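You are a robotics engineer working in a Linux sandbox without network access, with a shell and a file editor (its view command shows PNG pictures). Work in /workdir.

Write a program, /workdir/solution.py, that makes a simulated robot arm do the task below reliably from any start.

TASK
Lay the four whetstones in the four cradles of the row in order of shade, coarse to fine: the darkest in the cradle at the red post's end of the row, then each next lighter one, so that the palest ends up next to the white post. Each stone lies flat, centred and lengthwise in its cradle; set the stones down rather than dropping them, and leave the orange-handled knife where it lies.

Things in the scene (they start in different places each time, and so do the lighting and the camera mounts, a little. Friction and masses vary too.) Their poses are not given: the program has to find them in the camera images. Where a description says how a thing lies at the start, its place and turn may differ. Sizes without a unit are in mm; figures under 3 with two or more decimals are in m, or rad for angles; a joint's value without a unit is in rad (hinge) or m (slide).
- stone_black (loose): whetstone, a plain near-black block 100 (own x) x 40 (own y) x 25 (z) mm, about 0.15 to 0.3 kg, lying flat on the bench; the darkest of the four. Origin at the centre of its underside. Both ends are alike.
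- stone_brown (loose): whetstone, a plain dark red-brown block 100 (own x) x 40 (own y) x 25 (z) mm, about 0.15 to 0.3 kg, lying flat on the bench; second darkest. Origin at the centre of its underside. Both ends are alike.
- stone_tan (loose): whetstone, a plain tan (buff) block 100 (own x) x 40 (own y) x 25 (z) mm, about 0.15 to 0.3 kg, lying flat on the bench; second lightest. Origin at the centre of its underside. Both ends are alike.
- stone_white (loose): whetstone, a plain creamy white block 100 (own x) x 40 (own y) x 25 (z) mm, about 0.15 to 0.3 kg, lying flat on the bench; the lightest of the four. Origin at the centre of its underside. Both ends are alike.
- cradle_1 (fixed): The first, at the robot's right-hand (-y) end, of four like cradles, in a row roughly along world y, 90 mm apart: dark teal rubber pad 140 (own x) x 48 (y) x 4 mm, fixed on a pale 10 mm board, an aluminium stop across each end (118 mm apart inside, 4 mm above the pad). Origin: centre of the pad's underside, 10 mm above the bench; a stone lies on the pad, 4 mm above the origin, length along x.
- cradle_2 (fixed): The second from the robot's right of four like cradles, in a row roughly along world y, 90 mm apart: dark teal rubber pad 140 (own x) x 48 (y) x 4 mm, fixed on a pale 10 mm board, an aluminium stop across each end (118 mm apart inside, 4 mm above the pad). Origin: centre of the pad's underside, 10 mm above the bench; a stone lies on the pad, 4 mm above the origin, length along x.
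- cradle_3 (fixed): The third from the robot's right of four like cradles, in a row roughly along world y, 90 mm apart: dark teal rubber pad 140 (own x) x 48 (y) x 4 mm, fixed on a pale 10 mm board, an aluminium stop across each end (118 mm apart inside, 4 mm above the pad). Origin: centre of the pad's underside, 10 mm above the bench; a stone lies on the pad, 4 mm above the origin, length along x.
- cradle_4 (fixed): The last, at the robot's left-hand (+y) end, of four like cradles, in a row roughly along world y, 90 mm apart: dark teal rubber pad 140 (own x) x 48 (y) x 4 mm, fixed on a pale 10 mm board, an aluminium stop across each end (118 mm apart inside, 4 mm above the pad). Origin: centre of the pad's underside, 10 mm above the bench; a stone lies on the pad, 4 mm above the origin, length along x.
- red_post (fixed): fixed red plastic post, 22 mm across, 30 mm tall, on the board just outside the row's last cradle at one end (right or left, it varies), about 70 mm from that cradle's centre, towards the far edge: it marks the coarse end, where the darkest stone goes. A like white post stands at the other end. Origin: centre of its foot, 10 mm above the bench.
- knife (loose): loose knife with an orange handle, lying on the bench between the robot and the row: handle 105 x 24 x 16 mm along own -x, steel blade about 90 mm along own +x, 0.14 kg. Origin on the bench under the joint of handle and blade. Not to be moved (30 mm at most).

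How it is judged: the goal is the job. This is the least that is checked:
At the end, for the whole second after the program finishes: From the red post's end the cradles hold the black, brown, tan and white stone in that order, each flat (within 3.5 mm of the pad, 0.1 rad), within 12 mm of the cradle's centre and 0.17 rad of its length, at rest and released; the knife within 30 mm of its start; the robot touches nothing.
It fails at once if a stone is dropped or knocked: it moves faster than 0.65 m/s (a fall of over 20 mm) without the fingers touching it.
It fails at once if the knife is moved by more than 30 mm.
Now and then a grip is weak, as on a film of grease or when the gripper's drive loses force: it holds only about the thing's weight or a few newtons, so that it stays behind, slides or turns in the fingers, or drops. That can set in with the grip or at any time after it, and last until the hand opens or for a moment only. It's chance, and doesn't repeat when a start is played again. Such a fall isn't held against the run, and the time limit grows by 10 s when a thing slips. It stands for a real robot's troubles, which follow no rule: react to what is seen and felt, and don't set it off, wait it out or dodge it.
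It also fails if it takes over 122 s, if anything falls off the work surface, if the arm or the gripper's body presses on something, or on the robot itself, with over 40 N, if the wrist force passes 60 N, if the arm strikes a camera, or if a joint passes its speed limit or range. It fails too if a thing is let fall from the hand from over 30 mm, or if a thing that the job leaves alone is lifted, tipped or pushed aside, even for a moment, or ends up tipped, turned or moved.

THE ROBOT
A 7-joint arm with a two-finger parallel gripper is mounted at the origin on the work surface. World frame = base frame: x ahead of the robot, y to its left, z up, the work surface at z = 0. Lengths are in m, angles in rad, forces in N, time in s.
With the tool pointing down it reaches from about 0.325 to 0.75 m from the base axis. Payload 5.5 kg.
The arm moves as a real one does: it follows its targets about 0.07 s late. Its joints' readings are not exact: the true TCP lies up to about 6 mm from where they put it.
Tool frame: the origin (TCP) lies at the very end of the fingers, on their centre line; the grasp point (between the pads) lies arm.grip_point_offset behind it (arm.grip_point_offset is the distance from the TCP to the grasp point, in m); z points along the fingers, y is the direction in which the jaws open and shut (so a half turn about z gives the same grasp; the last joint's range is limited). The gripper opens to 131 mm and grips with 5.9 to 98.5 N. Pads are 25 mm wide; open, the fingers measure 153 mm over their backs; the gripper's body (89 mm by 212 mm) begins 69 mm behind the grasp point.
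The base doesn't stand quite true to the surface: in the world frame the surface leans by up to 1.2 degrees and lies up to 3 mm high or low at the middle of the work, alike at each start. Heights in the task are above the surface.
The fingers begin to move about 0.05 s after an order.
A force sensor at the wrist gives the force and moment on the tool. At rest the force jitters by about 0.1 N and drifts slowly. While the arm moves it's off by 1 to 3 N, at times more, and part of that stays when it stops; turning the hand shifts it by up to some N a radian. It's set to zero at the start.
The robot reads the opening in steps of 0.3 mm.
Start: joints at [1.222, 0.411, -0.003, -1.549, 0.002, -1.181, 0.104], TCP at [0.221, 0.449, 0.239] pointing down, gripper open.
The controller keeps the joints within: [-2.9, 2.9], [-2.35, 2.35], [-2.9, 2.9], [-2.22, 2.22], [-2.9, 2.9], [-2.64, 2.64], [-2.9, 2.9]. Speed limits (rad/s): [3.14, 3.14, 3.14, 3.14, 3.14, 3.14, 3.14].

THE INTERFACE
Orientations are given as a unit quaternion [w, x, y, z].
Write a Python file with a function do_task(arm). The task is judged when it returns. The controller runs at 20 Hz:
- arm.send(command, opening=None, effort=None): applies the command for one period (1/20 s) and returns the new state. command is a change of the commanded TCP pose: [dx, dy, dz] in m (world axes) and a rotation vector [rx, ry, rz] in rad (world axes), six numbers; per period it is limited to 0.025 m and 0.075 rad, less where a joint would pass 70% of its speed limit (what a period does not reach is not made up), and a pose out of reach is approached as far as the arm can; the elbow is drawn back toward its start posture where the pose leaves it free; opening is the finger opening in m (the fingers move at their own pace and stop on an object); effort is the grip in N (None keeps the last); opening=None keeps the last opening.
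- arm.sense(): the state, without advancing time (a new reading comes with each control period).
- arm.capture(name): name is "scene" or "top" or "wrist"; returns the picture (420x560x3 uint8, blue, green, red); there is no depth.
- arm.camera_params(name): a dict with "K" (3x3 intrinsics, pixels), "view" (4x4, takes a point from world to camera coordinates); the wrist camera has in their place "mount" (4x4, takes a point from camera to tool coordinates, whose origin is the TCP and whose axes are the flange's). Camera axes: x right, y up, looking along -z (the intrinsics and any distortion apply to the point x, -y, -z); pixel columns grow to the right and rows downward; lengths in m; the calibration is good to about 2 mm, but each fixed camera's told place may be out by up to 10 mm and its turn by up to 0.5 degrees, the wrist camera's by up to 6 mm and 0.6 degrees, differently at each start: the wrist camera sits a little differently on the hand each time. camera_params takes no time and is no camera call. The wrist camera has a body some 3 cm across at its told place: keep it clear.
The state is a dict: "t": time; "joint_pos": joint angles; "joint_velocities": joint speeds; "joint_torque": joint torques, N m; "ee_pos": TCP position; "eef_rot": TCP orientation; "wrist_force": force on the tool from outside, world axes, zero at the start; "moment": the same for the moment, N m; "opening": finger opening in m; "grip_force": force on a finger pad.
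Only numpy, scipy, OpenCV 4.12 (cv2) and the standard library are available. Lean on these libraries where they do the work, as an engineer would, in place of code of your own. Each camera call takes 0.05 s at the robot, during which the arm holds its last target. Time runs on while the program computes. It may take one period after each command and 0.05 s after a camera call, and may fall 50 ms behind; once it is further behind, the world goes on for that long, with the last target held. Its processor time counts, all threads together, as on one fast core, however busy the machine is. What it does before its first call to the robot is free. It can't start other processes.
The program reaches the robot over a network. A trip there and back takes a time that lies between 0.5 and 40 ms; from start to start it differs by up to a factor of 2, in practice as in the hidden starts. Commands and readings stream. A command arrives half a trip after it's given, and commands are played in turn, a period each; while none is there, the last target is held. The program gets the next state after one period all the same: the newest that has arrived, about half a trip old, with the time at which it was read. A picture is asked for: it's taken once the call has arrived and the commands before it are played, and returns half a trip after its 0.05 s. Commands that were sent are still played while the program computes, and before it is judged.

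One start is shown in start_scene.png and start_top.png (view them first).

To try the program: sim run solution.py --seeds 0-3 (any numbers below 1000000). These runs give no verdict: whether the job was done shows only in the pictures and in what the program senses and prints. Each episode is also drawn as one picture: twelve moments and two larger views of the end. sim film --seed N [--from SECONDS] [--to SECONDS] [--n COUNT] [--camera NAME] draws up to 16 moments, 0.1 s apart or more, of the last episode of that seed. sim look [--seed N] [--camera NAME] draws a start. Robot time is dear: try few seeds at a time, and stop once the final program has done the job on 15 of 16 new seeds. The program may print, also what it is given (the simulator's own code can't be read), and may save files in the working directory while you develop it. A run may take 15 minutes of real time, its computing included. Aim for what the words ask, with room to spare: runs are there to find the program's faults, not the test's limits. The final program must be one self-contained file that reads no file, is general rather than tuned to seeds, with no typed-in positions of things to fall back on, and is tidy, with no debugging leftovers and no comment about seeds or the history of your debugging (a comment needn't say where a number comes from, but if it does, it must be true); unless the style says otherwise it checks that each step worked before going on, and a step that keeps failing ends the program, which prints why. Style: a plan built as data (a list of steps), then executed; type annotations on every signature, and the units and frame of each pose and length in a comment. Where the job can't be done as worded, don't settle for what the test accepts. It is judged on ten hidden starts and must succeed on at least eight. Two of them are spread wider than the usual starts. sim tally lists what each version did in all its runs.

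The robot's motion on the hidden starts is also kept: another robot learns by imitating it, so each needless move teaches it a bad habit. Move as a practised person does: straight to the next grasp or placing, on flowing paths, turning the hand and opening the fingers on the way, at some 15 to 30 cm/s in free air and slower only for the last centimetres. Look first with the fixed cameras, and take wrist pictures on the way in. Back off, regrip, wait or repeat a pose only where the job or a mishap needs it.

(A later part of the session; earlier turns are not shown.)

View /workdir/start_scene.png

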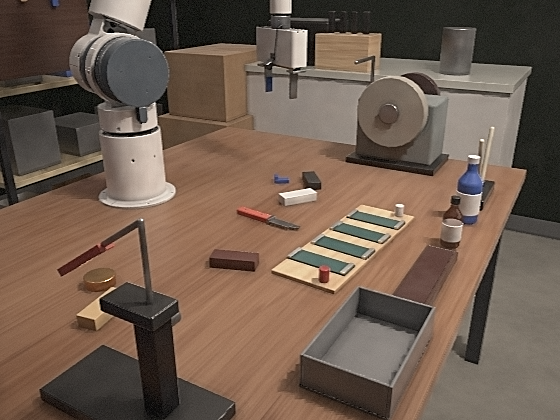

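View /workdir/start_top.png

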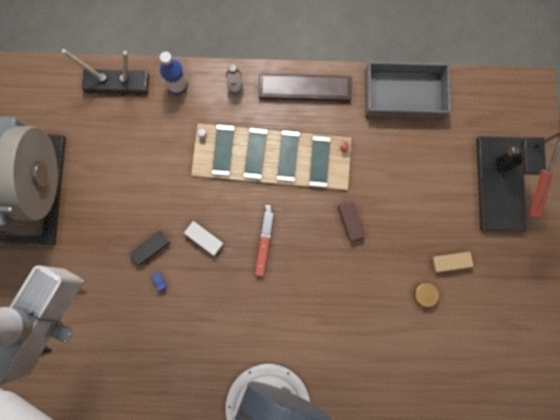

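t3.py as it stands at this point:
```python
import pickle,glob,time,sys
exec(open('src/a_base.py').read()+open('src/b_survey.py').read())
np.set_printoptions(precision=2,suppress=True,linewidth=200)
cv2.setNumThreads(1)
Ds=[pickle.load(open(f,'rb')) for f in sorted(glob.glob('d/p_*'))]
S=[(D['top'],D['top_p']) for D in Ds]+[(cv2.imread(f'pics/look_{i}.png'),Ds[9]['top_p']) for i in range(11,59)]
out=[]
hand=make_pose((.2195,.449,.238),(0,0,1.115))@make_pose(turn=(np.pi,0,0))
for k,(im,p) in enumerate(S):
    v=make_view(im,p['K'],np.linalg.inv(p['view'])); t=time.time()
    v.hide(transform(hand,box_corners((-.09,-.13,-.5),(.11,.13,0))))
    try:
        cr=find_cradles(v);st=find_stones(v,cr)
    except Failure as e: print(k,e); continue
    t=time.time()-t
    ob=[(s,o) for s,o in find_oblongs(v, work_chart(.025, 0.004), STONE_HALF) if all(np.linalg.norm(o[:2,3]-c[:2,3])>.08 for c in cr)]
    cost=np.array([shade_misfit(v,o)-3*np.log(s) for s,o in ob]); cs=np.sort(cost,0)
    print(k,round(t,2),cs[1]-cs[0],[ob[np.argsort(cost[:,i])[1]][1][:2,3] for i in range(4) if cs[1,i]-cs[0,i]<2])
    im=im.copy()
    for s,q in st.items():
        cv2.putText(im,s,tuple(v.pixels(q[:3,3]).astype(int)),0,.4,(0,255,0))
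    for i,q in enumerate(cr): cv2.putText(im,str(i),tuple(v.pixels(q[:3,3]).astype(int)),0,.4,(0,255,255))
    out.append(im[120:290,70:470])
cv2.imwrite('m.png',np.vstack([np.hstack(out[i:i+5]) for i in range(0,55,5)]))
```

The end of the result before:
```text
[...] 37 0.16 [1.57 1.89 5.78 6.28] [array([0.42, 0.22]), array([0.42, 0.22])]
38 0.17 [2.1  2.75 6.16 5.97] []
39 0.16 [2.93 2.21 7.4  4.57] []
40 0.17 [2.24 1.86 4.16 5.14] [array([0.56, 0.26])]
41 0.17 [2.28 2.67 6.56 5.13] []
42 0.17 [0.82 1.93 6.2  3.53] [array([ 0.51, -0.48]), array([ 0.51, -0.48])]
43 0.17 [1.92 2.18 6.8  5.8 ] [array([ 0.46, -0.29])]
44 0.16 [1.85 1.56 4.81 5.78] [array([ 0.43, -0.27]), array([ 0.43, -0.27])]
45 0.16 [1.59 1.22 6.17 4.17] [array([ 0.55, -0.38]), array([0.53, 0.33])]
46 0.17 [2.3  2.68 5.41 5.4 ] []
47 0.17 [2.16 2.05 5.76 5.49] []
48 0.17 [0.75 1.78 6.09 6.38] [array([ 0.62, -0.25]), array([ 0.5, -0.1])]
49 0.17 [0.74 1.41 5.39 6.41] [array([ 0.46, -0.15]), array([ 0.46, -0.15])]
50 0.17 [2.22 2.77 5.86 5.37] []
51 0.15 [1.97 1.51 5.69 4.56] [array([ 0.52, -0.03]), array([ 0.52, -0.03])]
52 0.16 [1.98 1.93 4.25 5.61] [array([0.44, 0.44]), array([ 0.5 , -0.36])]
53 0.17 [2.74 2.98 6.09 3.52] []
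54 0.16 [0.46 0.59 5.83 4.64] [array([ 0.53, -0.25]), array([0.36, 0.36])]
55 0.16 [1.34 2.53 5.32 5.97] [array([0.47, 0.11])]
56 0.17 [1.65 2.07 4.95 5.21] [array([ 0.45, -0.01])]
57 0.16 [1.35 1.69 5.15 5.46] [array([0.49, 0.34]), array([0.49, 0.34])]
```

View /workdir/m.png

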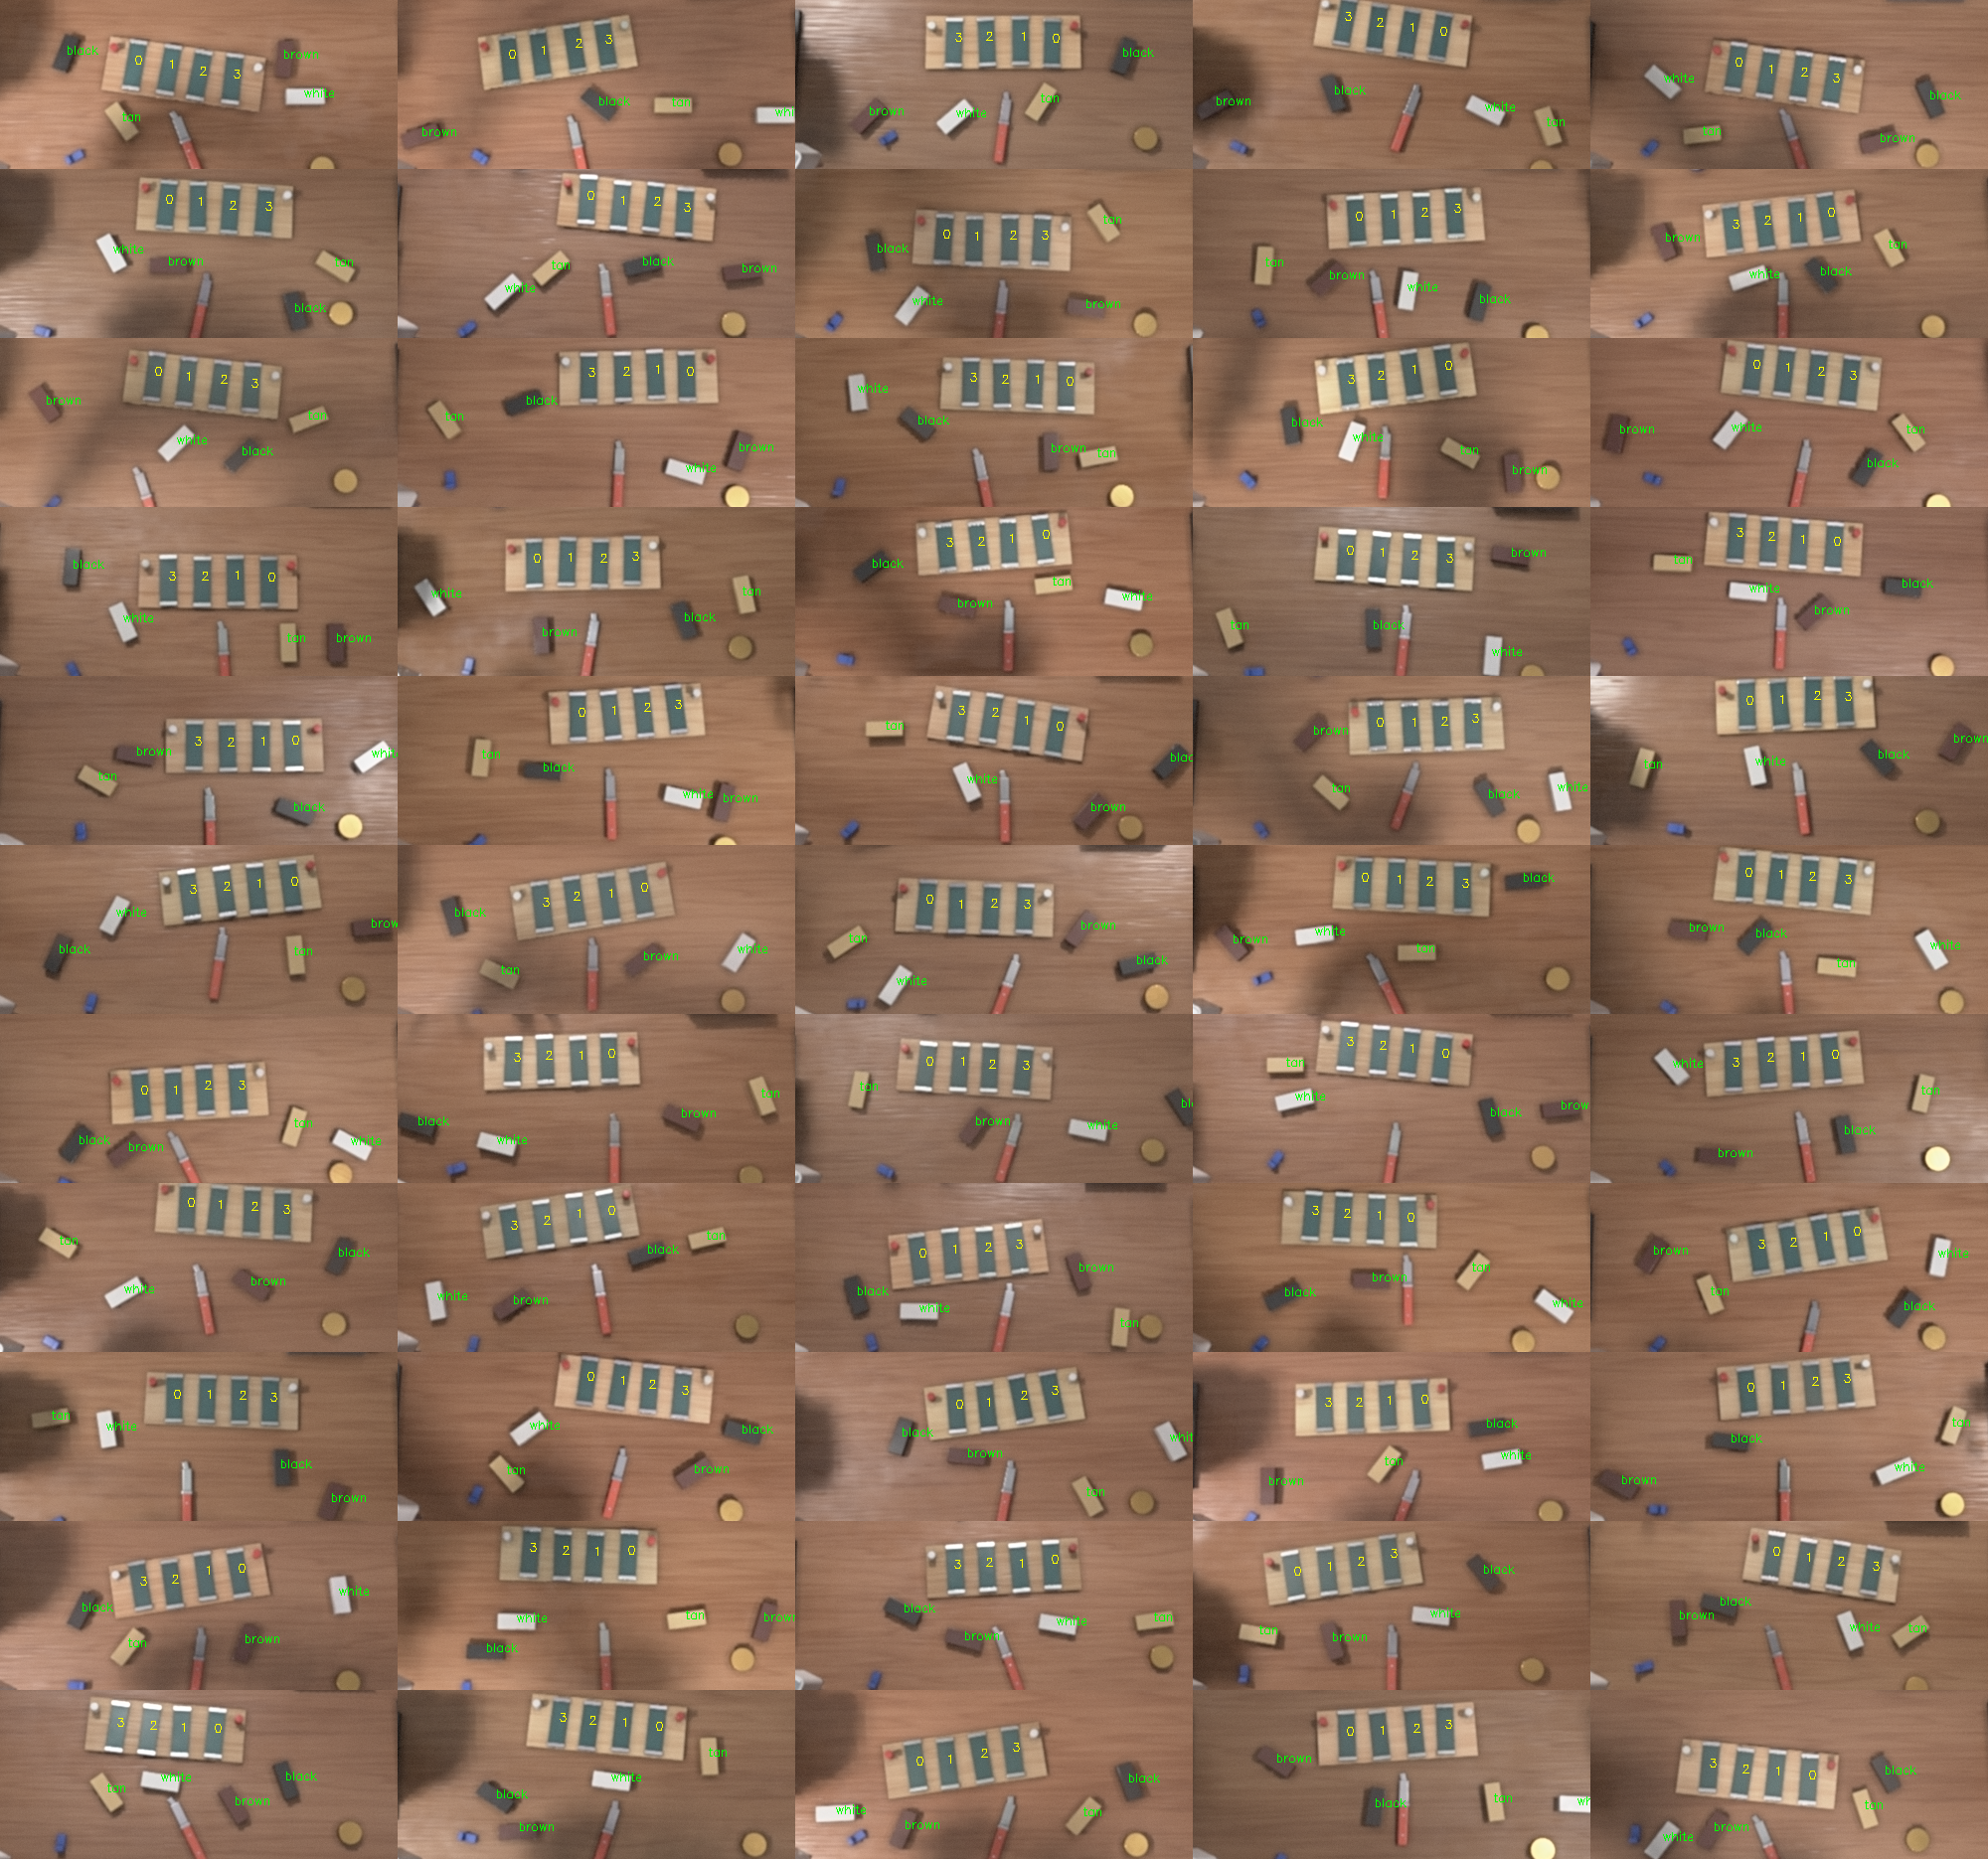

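```bash
cd /workdir; cat > dc.py <<'E'
import pickle,time
def do_task(arm):
    L=[];H=[]
    def cap(n,tag):
        b=arm.sense(); im=arm.capture(n); a=arm.sense(); L.append(dict(n=n,tag=tag,im=im,p=arm.camera_params(n),b=b,a=a,i=len(H))); return im
    def P(s):
        T=np.eye(4);T[:3,:3]=Rotation.from_quat(np.roll(s['eef_rot'],-1)).as_matrix();T[:3,3]=s['ee_pos'];return T
    cur=[P(arm.sense())]
    p=arm.camera_params('top'); v=make_view(cap('top','top'),p['K'],np.linalg.inv(p['view'])); cap('wrist','start')
    v.hide(transform(cur[0],box_corners((-.09,-.13,-.5),(.11,.13,0))))
    cr=find_cradles(v); st=find_stones(v,cr)
    def step(T,o=None):
        s=arm.send(difference(T,cur[0]),opening=o); cur[0]=T; H.append((s,T)); return s
    def go(T,o=None,shot=None,v=.2):
        a=cur[0];d=difference(T,a);n=int(max(np.linalg.norm(d[:3])/v,np.linalg.norm(d[3:])/.8,.4)/.05)+1
        for i in range(1,n+1):
            step(displaced(a,d*smoothstep(i/n)),o)
            if shot and i==int(n*.7): cap('wrist',shot)
    def wait(n,o=None):
        for _ in range(n): step(cur[0],o)
    def down(q,z): return make_pose((q[0,3],q[1,3],z),(0,0,wrap(2*heading(q))/2))@make_pose(turn=(np.pi,0,0))
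    for s,q in sorted(st.items(),key=lambda k:-k[1][1,3]):
        go(down(q,.11),.06,s+'_move'); wait(5); cap('wrist',s)
    for i,q in enumerate(sorted(cr,key=lambda q:q[1,3])[::3]):
        go(down(q,.10),.12,f'c{i}_move'); wait(5); cap('wrist',f'c{i}')
    go(down(q,.07),.04,f'c{i}_move'); wait(5); cap('wrist',f'c{i}'); cap('scene','end'); cap('top','end')
    pickle.dump(dict(L=L,H=H,st=st,cr=cr),open(f'/workdir/d/w_{time.time_ns()}.pkl','wb'))
E
cat src/a_base.py src/b_survey.py dc.py > collect.py; sim run collect.py --seeds 3-4; cat > t4.py <<'E'
import pickle,glob
exec(open('src/a_base.py').read()+open('src/b_survey.py').read())
np.set_printoptions(precision=4,suppress=True,linewidth=200)
for k,f in enumerate(sorted(glob.glob('d/w_*'))):
    D=pickle.load(open(f,'rb')); I=[l['im'] for l in D['L'][1:]]
    cv2.imwrite(f'w{k}.png',np.vstack([np.hstack(I[i:i+4]) for i in (0,4,8,12)]))
    for l in D['L'][2:-2]: print(l['tag'],l['b']['t'],l['a']['t'],D['H'][min(l['i'],len(D['H'])-1)][0]['t'],l['a']['ee_pos']-D['H'][l['i']-1][1][:3,3],l['a']['wrist_force'],l['a']['opening'])
    if k==0:
        for s,T in D['H'][:50]: print(s['t'],s['ee_pos']-T[:3,3],s['opening'],s['wrist_force'])
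E
python3 t4.py
```

View /workdir/w0.png

View /workdir/w1.png

```text
seed 3: ran (13.34 s, 0.19 s of it while the program computed)
  peaks (forces smoothed over 0.04 s; joint_speed as a share of its limit): {'wrist_N': 6.24, 'joint_speed': 0.32}
seed 4: ran (16.69 s, 0.17 s of it while the program computed)
  peaks (forces smoothed over 0.04 s; joint_speed as a share of its limit): {'wrist_N': 5.99, 'joint_speed': 0.34}
seed 3 drawn, picture: /workdir/pics/film_12_3.png
seed 4 drawn, picture: /workdir/pics/film_12_4.png
2 run
brown_move 1.9167 1.9833 2.0333 [-0.0014  0.0019  0.0029] [ 1.7511 -0.187   0.0147] 0.060088
brown 2.9333 3.0 3.05 [ 0.0008 -0.0002 -0.0017] [-0.2938 -0.429  -0.5666] 0.060088
white_move 3.8 3.8667 3.9167 [0.0013 0.0052 0.0008] [-0.4932 -0.5087 -1.123 ] 0.060088
white 4.5167 4.5833 4.6333 [ 0.0011 -0.0003  0.0005] [-0.1337  0.047   0.0139] 0.060088
tan_move 5.3833 5.45 5.5 [-0.0003  0.0021  0.0022] [ 1.5293 -1.488   1.2848] 0.060088
tan 6.1 6.1667 6.2167 [ 0.0008 -0.0005  0.0007] [-0.0265 -0.1163 -0.0604] 0.060088
black_move 7.0667 7.1333 7.1833 [-0.0019  0.0026 -0.0015] [ 4.0247 -0.9817 -1.7649] 0.060088
black 7.8333 7.9 7.95 [ 0.0003  0.0001 -0.0026] [-0.5335 -0.8117  0.7991] 0.060088
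c0_move 8.6 8.6667 8.7167 [ 0.0007 -0.0024  0.0014] [-0.2991  0.8354  0.7694] 0.11991700000000001
c0 9.2167 9.2833 9.3333 [0.0014 0.002  0.0003] [-0.076   0.4222  0.024 ] 0.11991700000000001
c1_move 10.2333 10.3 10.35 [ 0.0005 -0.002   0.0016] [-0.4278 -0.8466  0.9048] 0.11991700000000001
c1 11.0 11.0667 11.1167 [ 0.0012 -0.0006  0.0004] [ 0.0404  0.2692 -0.2645] 0.11991700000000001
c1_move 11.3667 11.4333 11.4833 [0.0016 0.001  0.0017] [ 0.4488  0.0451 -0.3512] 0.059829
c1 11.8333 11.9 11.8333 [ 0.0007 -0.0012 -0.0002] [ 0.018  -0.3542 -0.1675] 0.039886
0.3667 [-0.0002  0.0002  0.0003] 0.131054 [-0.0125  0.0442 -0.0422]
0.4167 [-0.001   0.0005  0.0008] 0.128464 [-0.0244  0.0399 -0.0371]
0.4667 [-0.0023  0.0011  0.0016] 0.11991700000000001 [-0.082  -0.4286  0.0137]
0.5167 [-0.0039  0.0019  0.0028] 0.109298 [-0.7465 -0.5555 -0.0135]
0.5667 [-0.0047  0.0031  0.0044] 0.097902 [-0.9945  0.9454  0.3019]
0.6167 [-0.0046  0.0039  0.0064] 0.086506 [-0.7773  0.2012  1.6941]
0.6667 [-0.0045  0.0041  0.0074] 0.074592 [0.0782 0.6359 0.8188]
0.7167 [-0.0048  0.004   0.0074] 0.065268 [-0.6034  0.9781 -0.1465]
0.7667 [-0.0053  0.0045  0.0078] 0.061901000000000005 [-0.6724 -0.1417 -0.8157]
0.8167 [-0.0058  0.0051  0.0083] 0.060606 [ 0.0169  1.3749 -0.9876]
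0.8667 [-0.0063  0.0054  0.0086] 0.060347000000000005 [ 0.9201  1.4421 -0.7813]
0.9167 [-0.0067  0.0058  0.009 ] 0.060088 [-0.3806  1.3219 -0.4372]
0.9667 [-0.0071  0.006   0.0093] 0.060088 [-0.8124  0.9459 -0.7312]
1.0167 [-0.0075  0.0061  0.0095] 0.060088 [0.0767 1.3525 0.0157]
1.0667 [-0.0079  0.0061  0.0095] 0.060088 [ 0.2889  0.656  -0.8654]
1.1167 [-0.0084  0.006   0.0095] 0.060088 [ 1.1124  0.5685 -1.2148]
1.1667 [-0.0089  0.0057  0.0094] 0.060088 [ 0.2358  0.9533 -0.1594]
1.2167 [-0.0094  0.0052  0.0091] 0.060088 [-0.8566 -0.5097 -0.827 ]
1.2667 [-0.0098  0.0051  0.0091] 0.060088 [-0.1339 -0.261   0.3972]
1.3167 [-0.0099  0.0053  0.0092] 0.060088 [-0.1911 -0.0717  0.5765]
1.3667 [-0.0099  0.0055  0.0093] 0.060088 [-0.7979 -0.8813  2.3969]
1.4167 [-0.01    0.0055  0.0093] 0.060088 [ 0.9455 -0.5071  0.3612]
1.4667 [-0.0101  0.0056  0.0093] 0.060088 [ 0.9847 -0.5641 -0.2604]
1.5167 [-0.0101  0.0056  0.0092] 0.060088 [-1.1056 -1.0224 -1.0251]
1.5667 [-0.0101  0.0056  0.0092] 0.060088 [-0.1997 -1.7428  0.443 ]
1.6167 [-0.01    0.0056  0.0091] 0.060088 [-0.4122 -0.1795  1.5004]
1.6667 [-0.0099  0.0056  0.0089] 0.060088 [-0.8021  0.0864  0.6518]
1.7167 [-0.0097  0.0056  0.0088] 0.060088 [ 1.6892 -0.7514  1.7752]
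1.7667 [-0.0095  0.0055  0.0086] 0.060088 [ 0.1577 -0.6457  1.281 ]
1.8167 [-0.0093  0.0054  0.0084] 0.060088 [ 0.4425 -0.4882 -0.3346]
1.8667 [-0.009   0.0053  0.0081] 0.060088 [ 0.4948 -1.0761 -0.7704]
1.9167 [-0.0087  0.0052  0.0079] 0.060088 [ 0.8004 -1.3741 -1.5905]
2.0333 [-0.0034  0.001   0.0036] 0.060088 [ 0.925  -1.4216 -1.1757]
2.0833 [-0.0078  0.0034  0.0064] 0.060088 [-2.8476 -0.8604  1.1273]
2.1333 [-0.0088  0.0071  0.008 ] 0.060088 [-1.6213  1.7572  2.3824]
2.1833 [-0.0079  0.0061  0.0073] 0.060088 [-0.1972 -0.4117 -1.0174]
2.2333 [-0.0068  0.0047  0.0066] 0.060088 [ 1.1884 -1.6251  0.4519]
2.2833 [-0.0062  0.0041  0.0059] 0.060088 [ 1.4755 -0.0659 -0.0172]
2.3333 [-0.0057  0.0037  0.0053] 0.060088 [ 1.086   0.3685 -0.5037]
2.3833 [-0.005   0.0034  0.0048] 0.060088 [-0.6792  0.3894  1.0819]
2.4333 [-0.0043  0.0032  0.0043] 0.060088 [-0.0531 -0.9084  1.2733]
2.4833 [-0.0035  0.0027  0.0039] 0.060088 [-0.2816 -0.5687 -0.4571]
2.5333 [-0.0024  0.0018  0.0035] 0.060088 [-0.2082 -0.6995  0.6182]
2.5833 [-0.0011  0.0007  0.0033] 0.060088 [ 0.5104 -0.6494 -1.2768]
2.6333 [ 0.0003 -0.0005  0.003 ] 0.060088 [ 1.284  -0.0792 -1.3511]
2.6833 [ 0.0014 -0.0013  0.0025] 0.060088 [ 0.5379 -1.0278 -0.7675]
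2.7333 [ 0.0019 -0.0009  0.0019] 0.060088 [ 0.4492 -0.6091  0.038 ]
2.7833 [0.0023 0.0002 0.0013] 0.060088 [ 0.0765 -0.6959 -0.0007]
2.8333 [0.0024 0.0012 0.0005] 0.060088 [0.2567 0.0436 0.2685]
2.8833 [ 0.002   0.0013 -0.0005] 0.060088 [ 0.0784 -0.1079 -0.1019]
white_move 1.5083 1.575 1.625 [-0.0005 -0.0031  0.0014] [2.0091 0.075  0.1606] 0.060088
white 2.375 2.45 2.5 [ 0.0013  0.0012 -0.0004] [0.1602 0.1958 0.6093] 0.060088
tan_move 4.4 4.4667 4.5167 [0.0022 0.0013 0.0001] [-0.4926  0.3042 -0.7466] 0.060088
tan 5.6167 5.6917 5.7417 [ 0.0009 -0.      0.0005] [ 0.6731  0.506  -0.033 ] 0.060088
brown_move 7.3417 7.4083 7.4583 [0.0004 0.002  0.0028] [ 1.7969 -0.6588 -0.4032] 0.060088
brown 8.4083 8.4833 8.5333 [ 0.0018 -0.0001  0.0005] [0.2876 0.6792 0.2015] 0.060088
black_move 9.8833 9.95 10.0 [-0.0016  0.0009 -0.0006] [ 0.3657 -1.5437  0.9952] 0.060088
black 10.8 10.875 10.925 [ 0.0008 -0.001   0.0002] [-0.3323  0.0807 -0.0873] 0.060088
c0_move 11.775 11.8417 11.8917 [ 0.0011 -0.0027 -0.0017] [-0.931  -0.1302  0.1358] 0.11991700000000001
c0 12.5417 12.6083 12.6583 [0.0021 0.0002 0.0013] [ 0.1869  0.596  -0.0001] 0.11991700000000001
c1_move 13.5583 13.6333 13.6833 [-0.0018 -0.0038 -0.0012] [0.1756 3.4978 0.0011] 0.11991700000000001
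c1 14.3333 14.4 14.45 [ 0.0005 -0.0014 -0.0002] [0.229  0.0574 0.0268] 0.11991700000000001
c1_move 14.7 14.775 14.825 [0.0013 0.0005 0.0009] [ 0.7122 -0.5407 -1.2312] 0.057757
c1 15.175 15.2417 15.175 [ 0.0007 -0.0002 -0.0004] [0.0984 0.0144 0.0232] 0.039886
```

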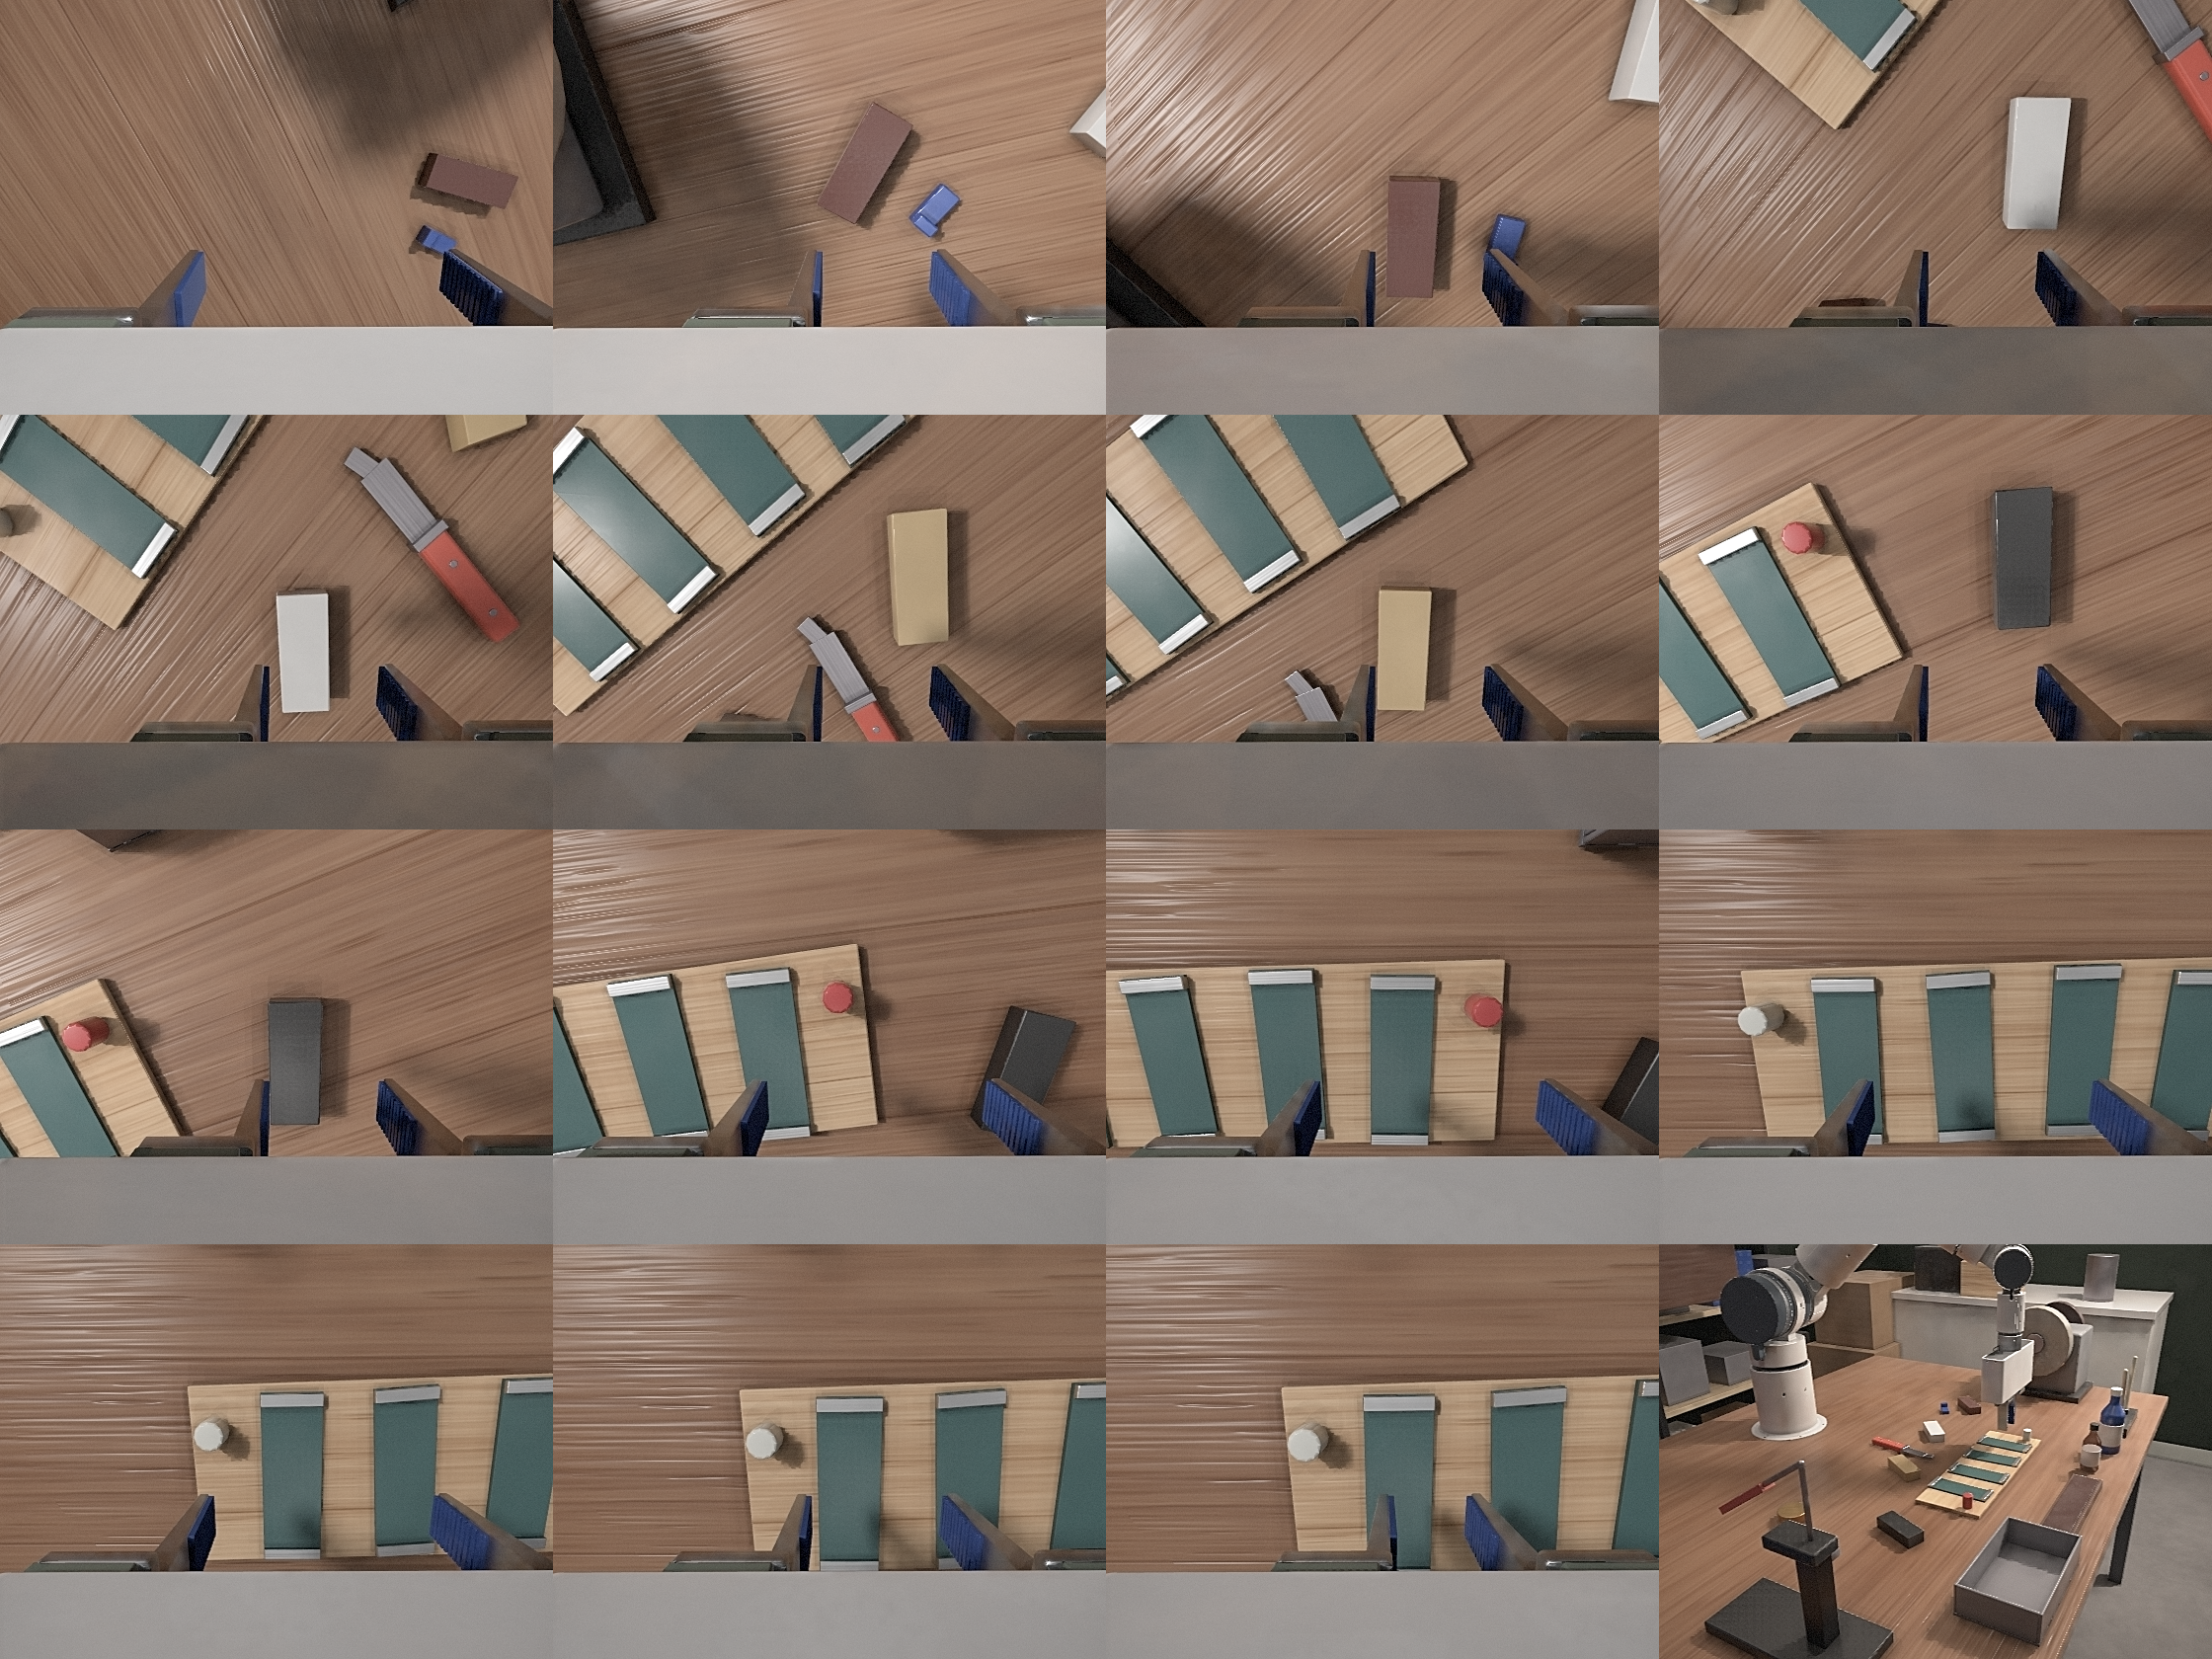

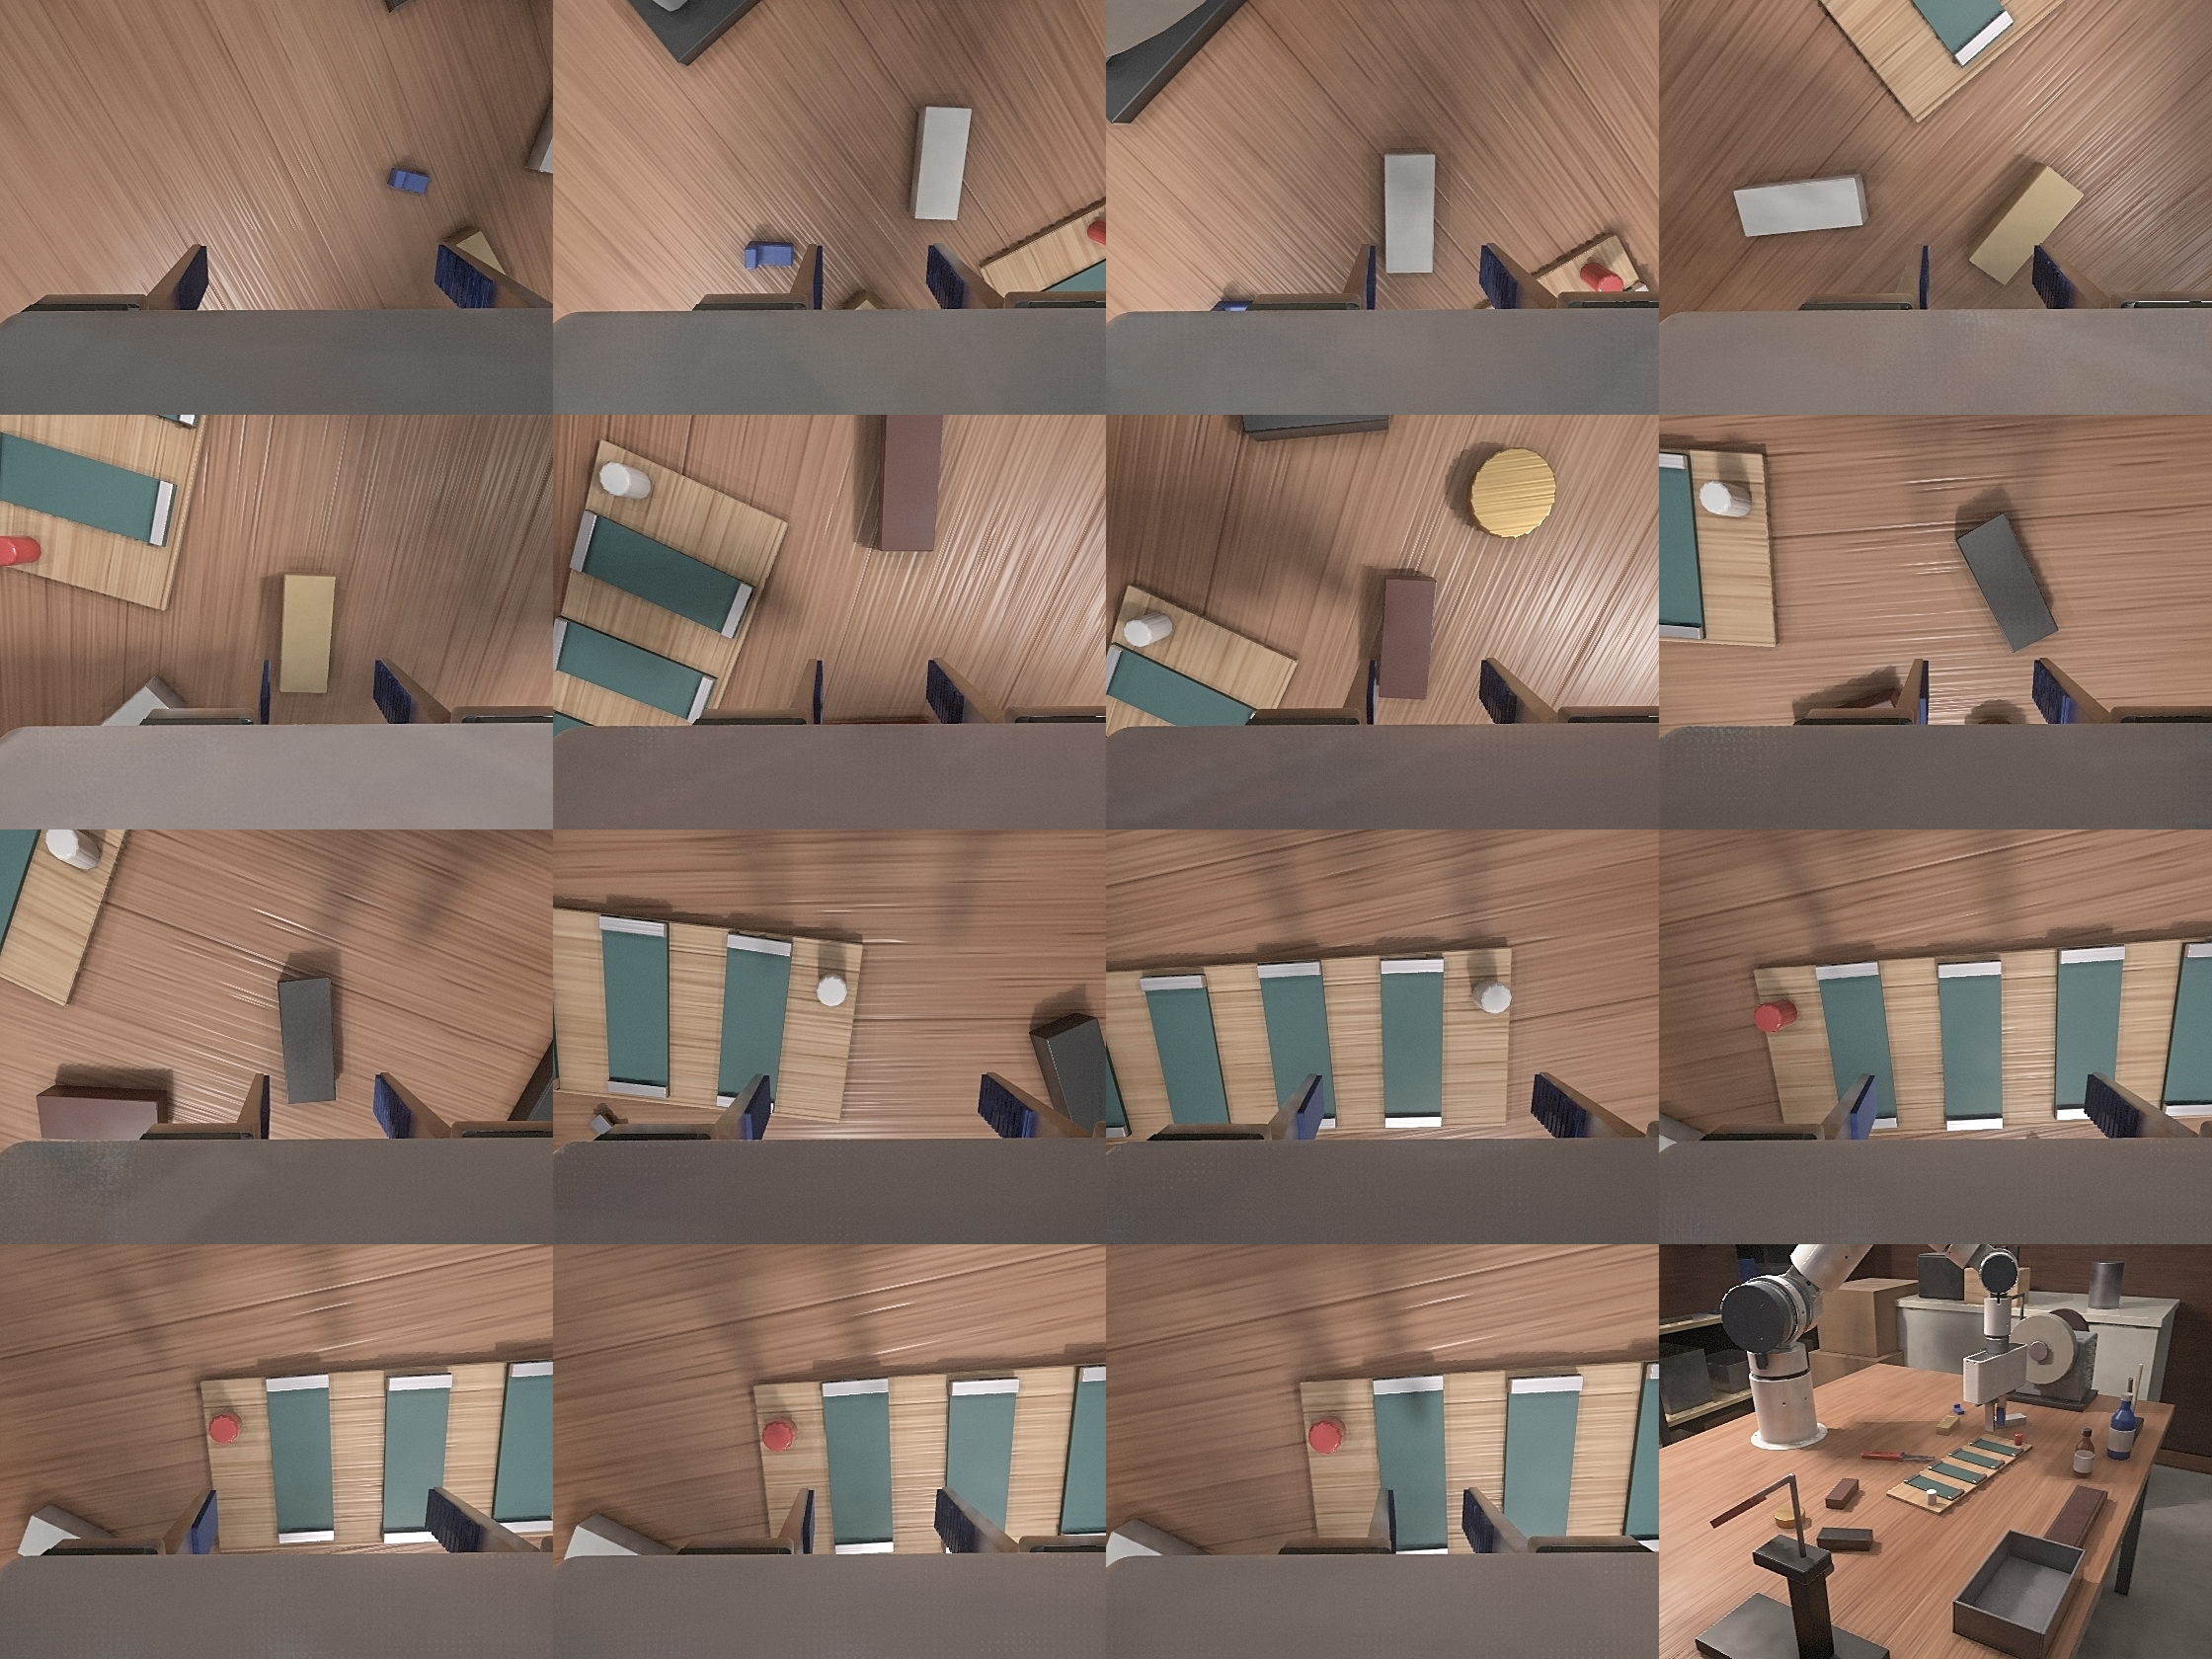

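```bash
cd /workdir; cat > t5.py <<'E'
import pickle,glob
exec(open('src/a_base.py').read()+open('src/b_survey.py').read())
Ds=[pickle.load(open(f,'rb')) for f in sorted(glob.glob('d/p_*'))]
R=[]
for D in Ds[:4]:
    im=D['wrist']; v=make_view(im,D['wrist_p']['K'],D['wrist_p']['mount'])
    row=[]
    for x0,s in ((130,-1),(425,1)):
        c=cv2.resize(im[235:350,x0:x0+110],None,fx=4,fy=4,interpolation=cv2.INTER_CUBIC); c=(255*(c/255.)**.7).astype(np.uint8)
        for z in (0,-.023,-.046):
          for x in (-.0125,.0125):
            p=(v.pixels(np.array([x,s*.0655,z]))-[x0,235]+.5)*4; cv2.circle(c,tuple(p.astype(int)),2,(0,255,0),-1)
        row.append(c)
    R.append(np.hstack(row))
cv2.imwrite('m.png',np.vstack([np.hstack(R[:2]),np.hstack(R[2:])]))
E
python3 t5.py
```

View /workdir/m.png

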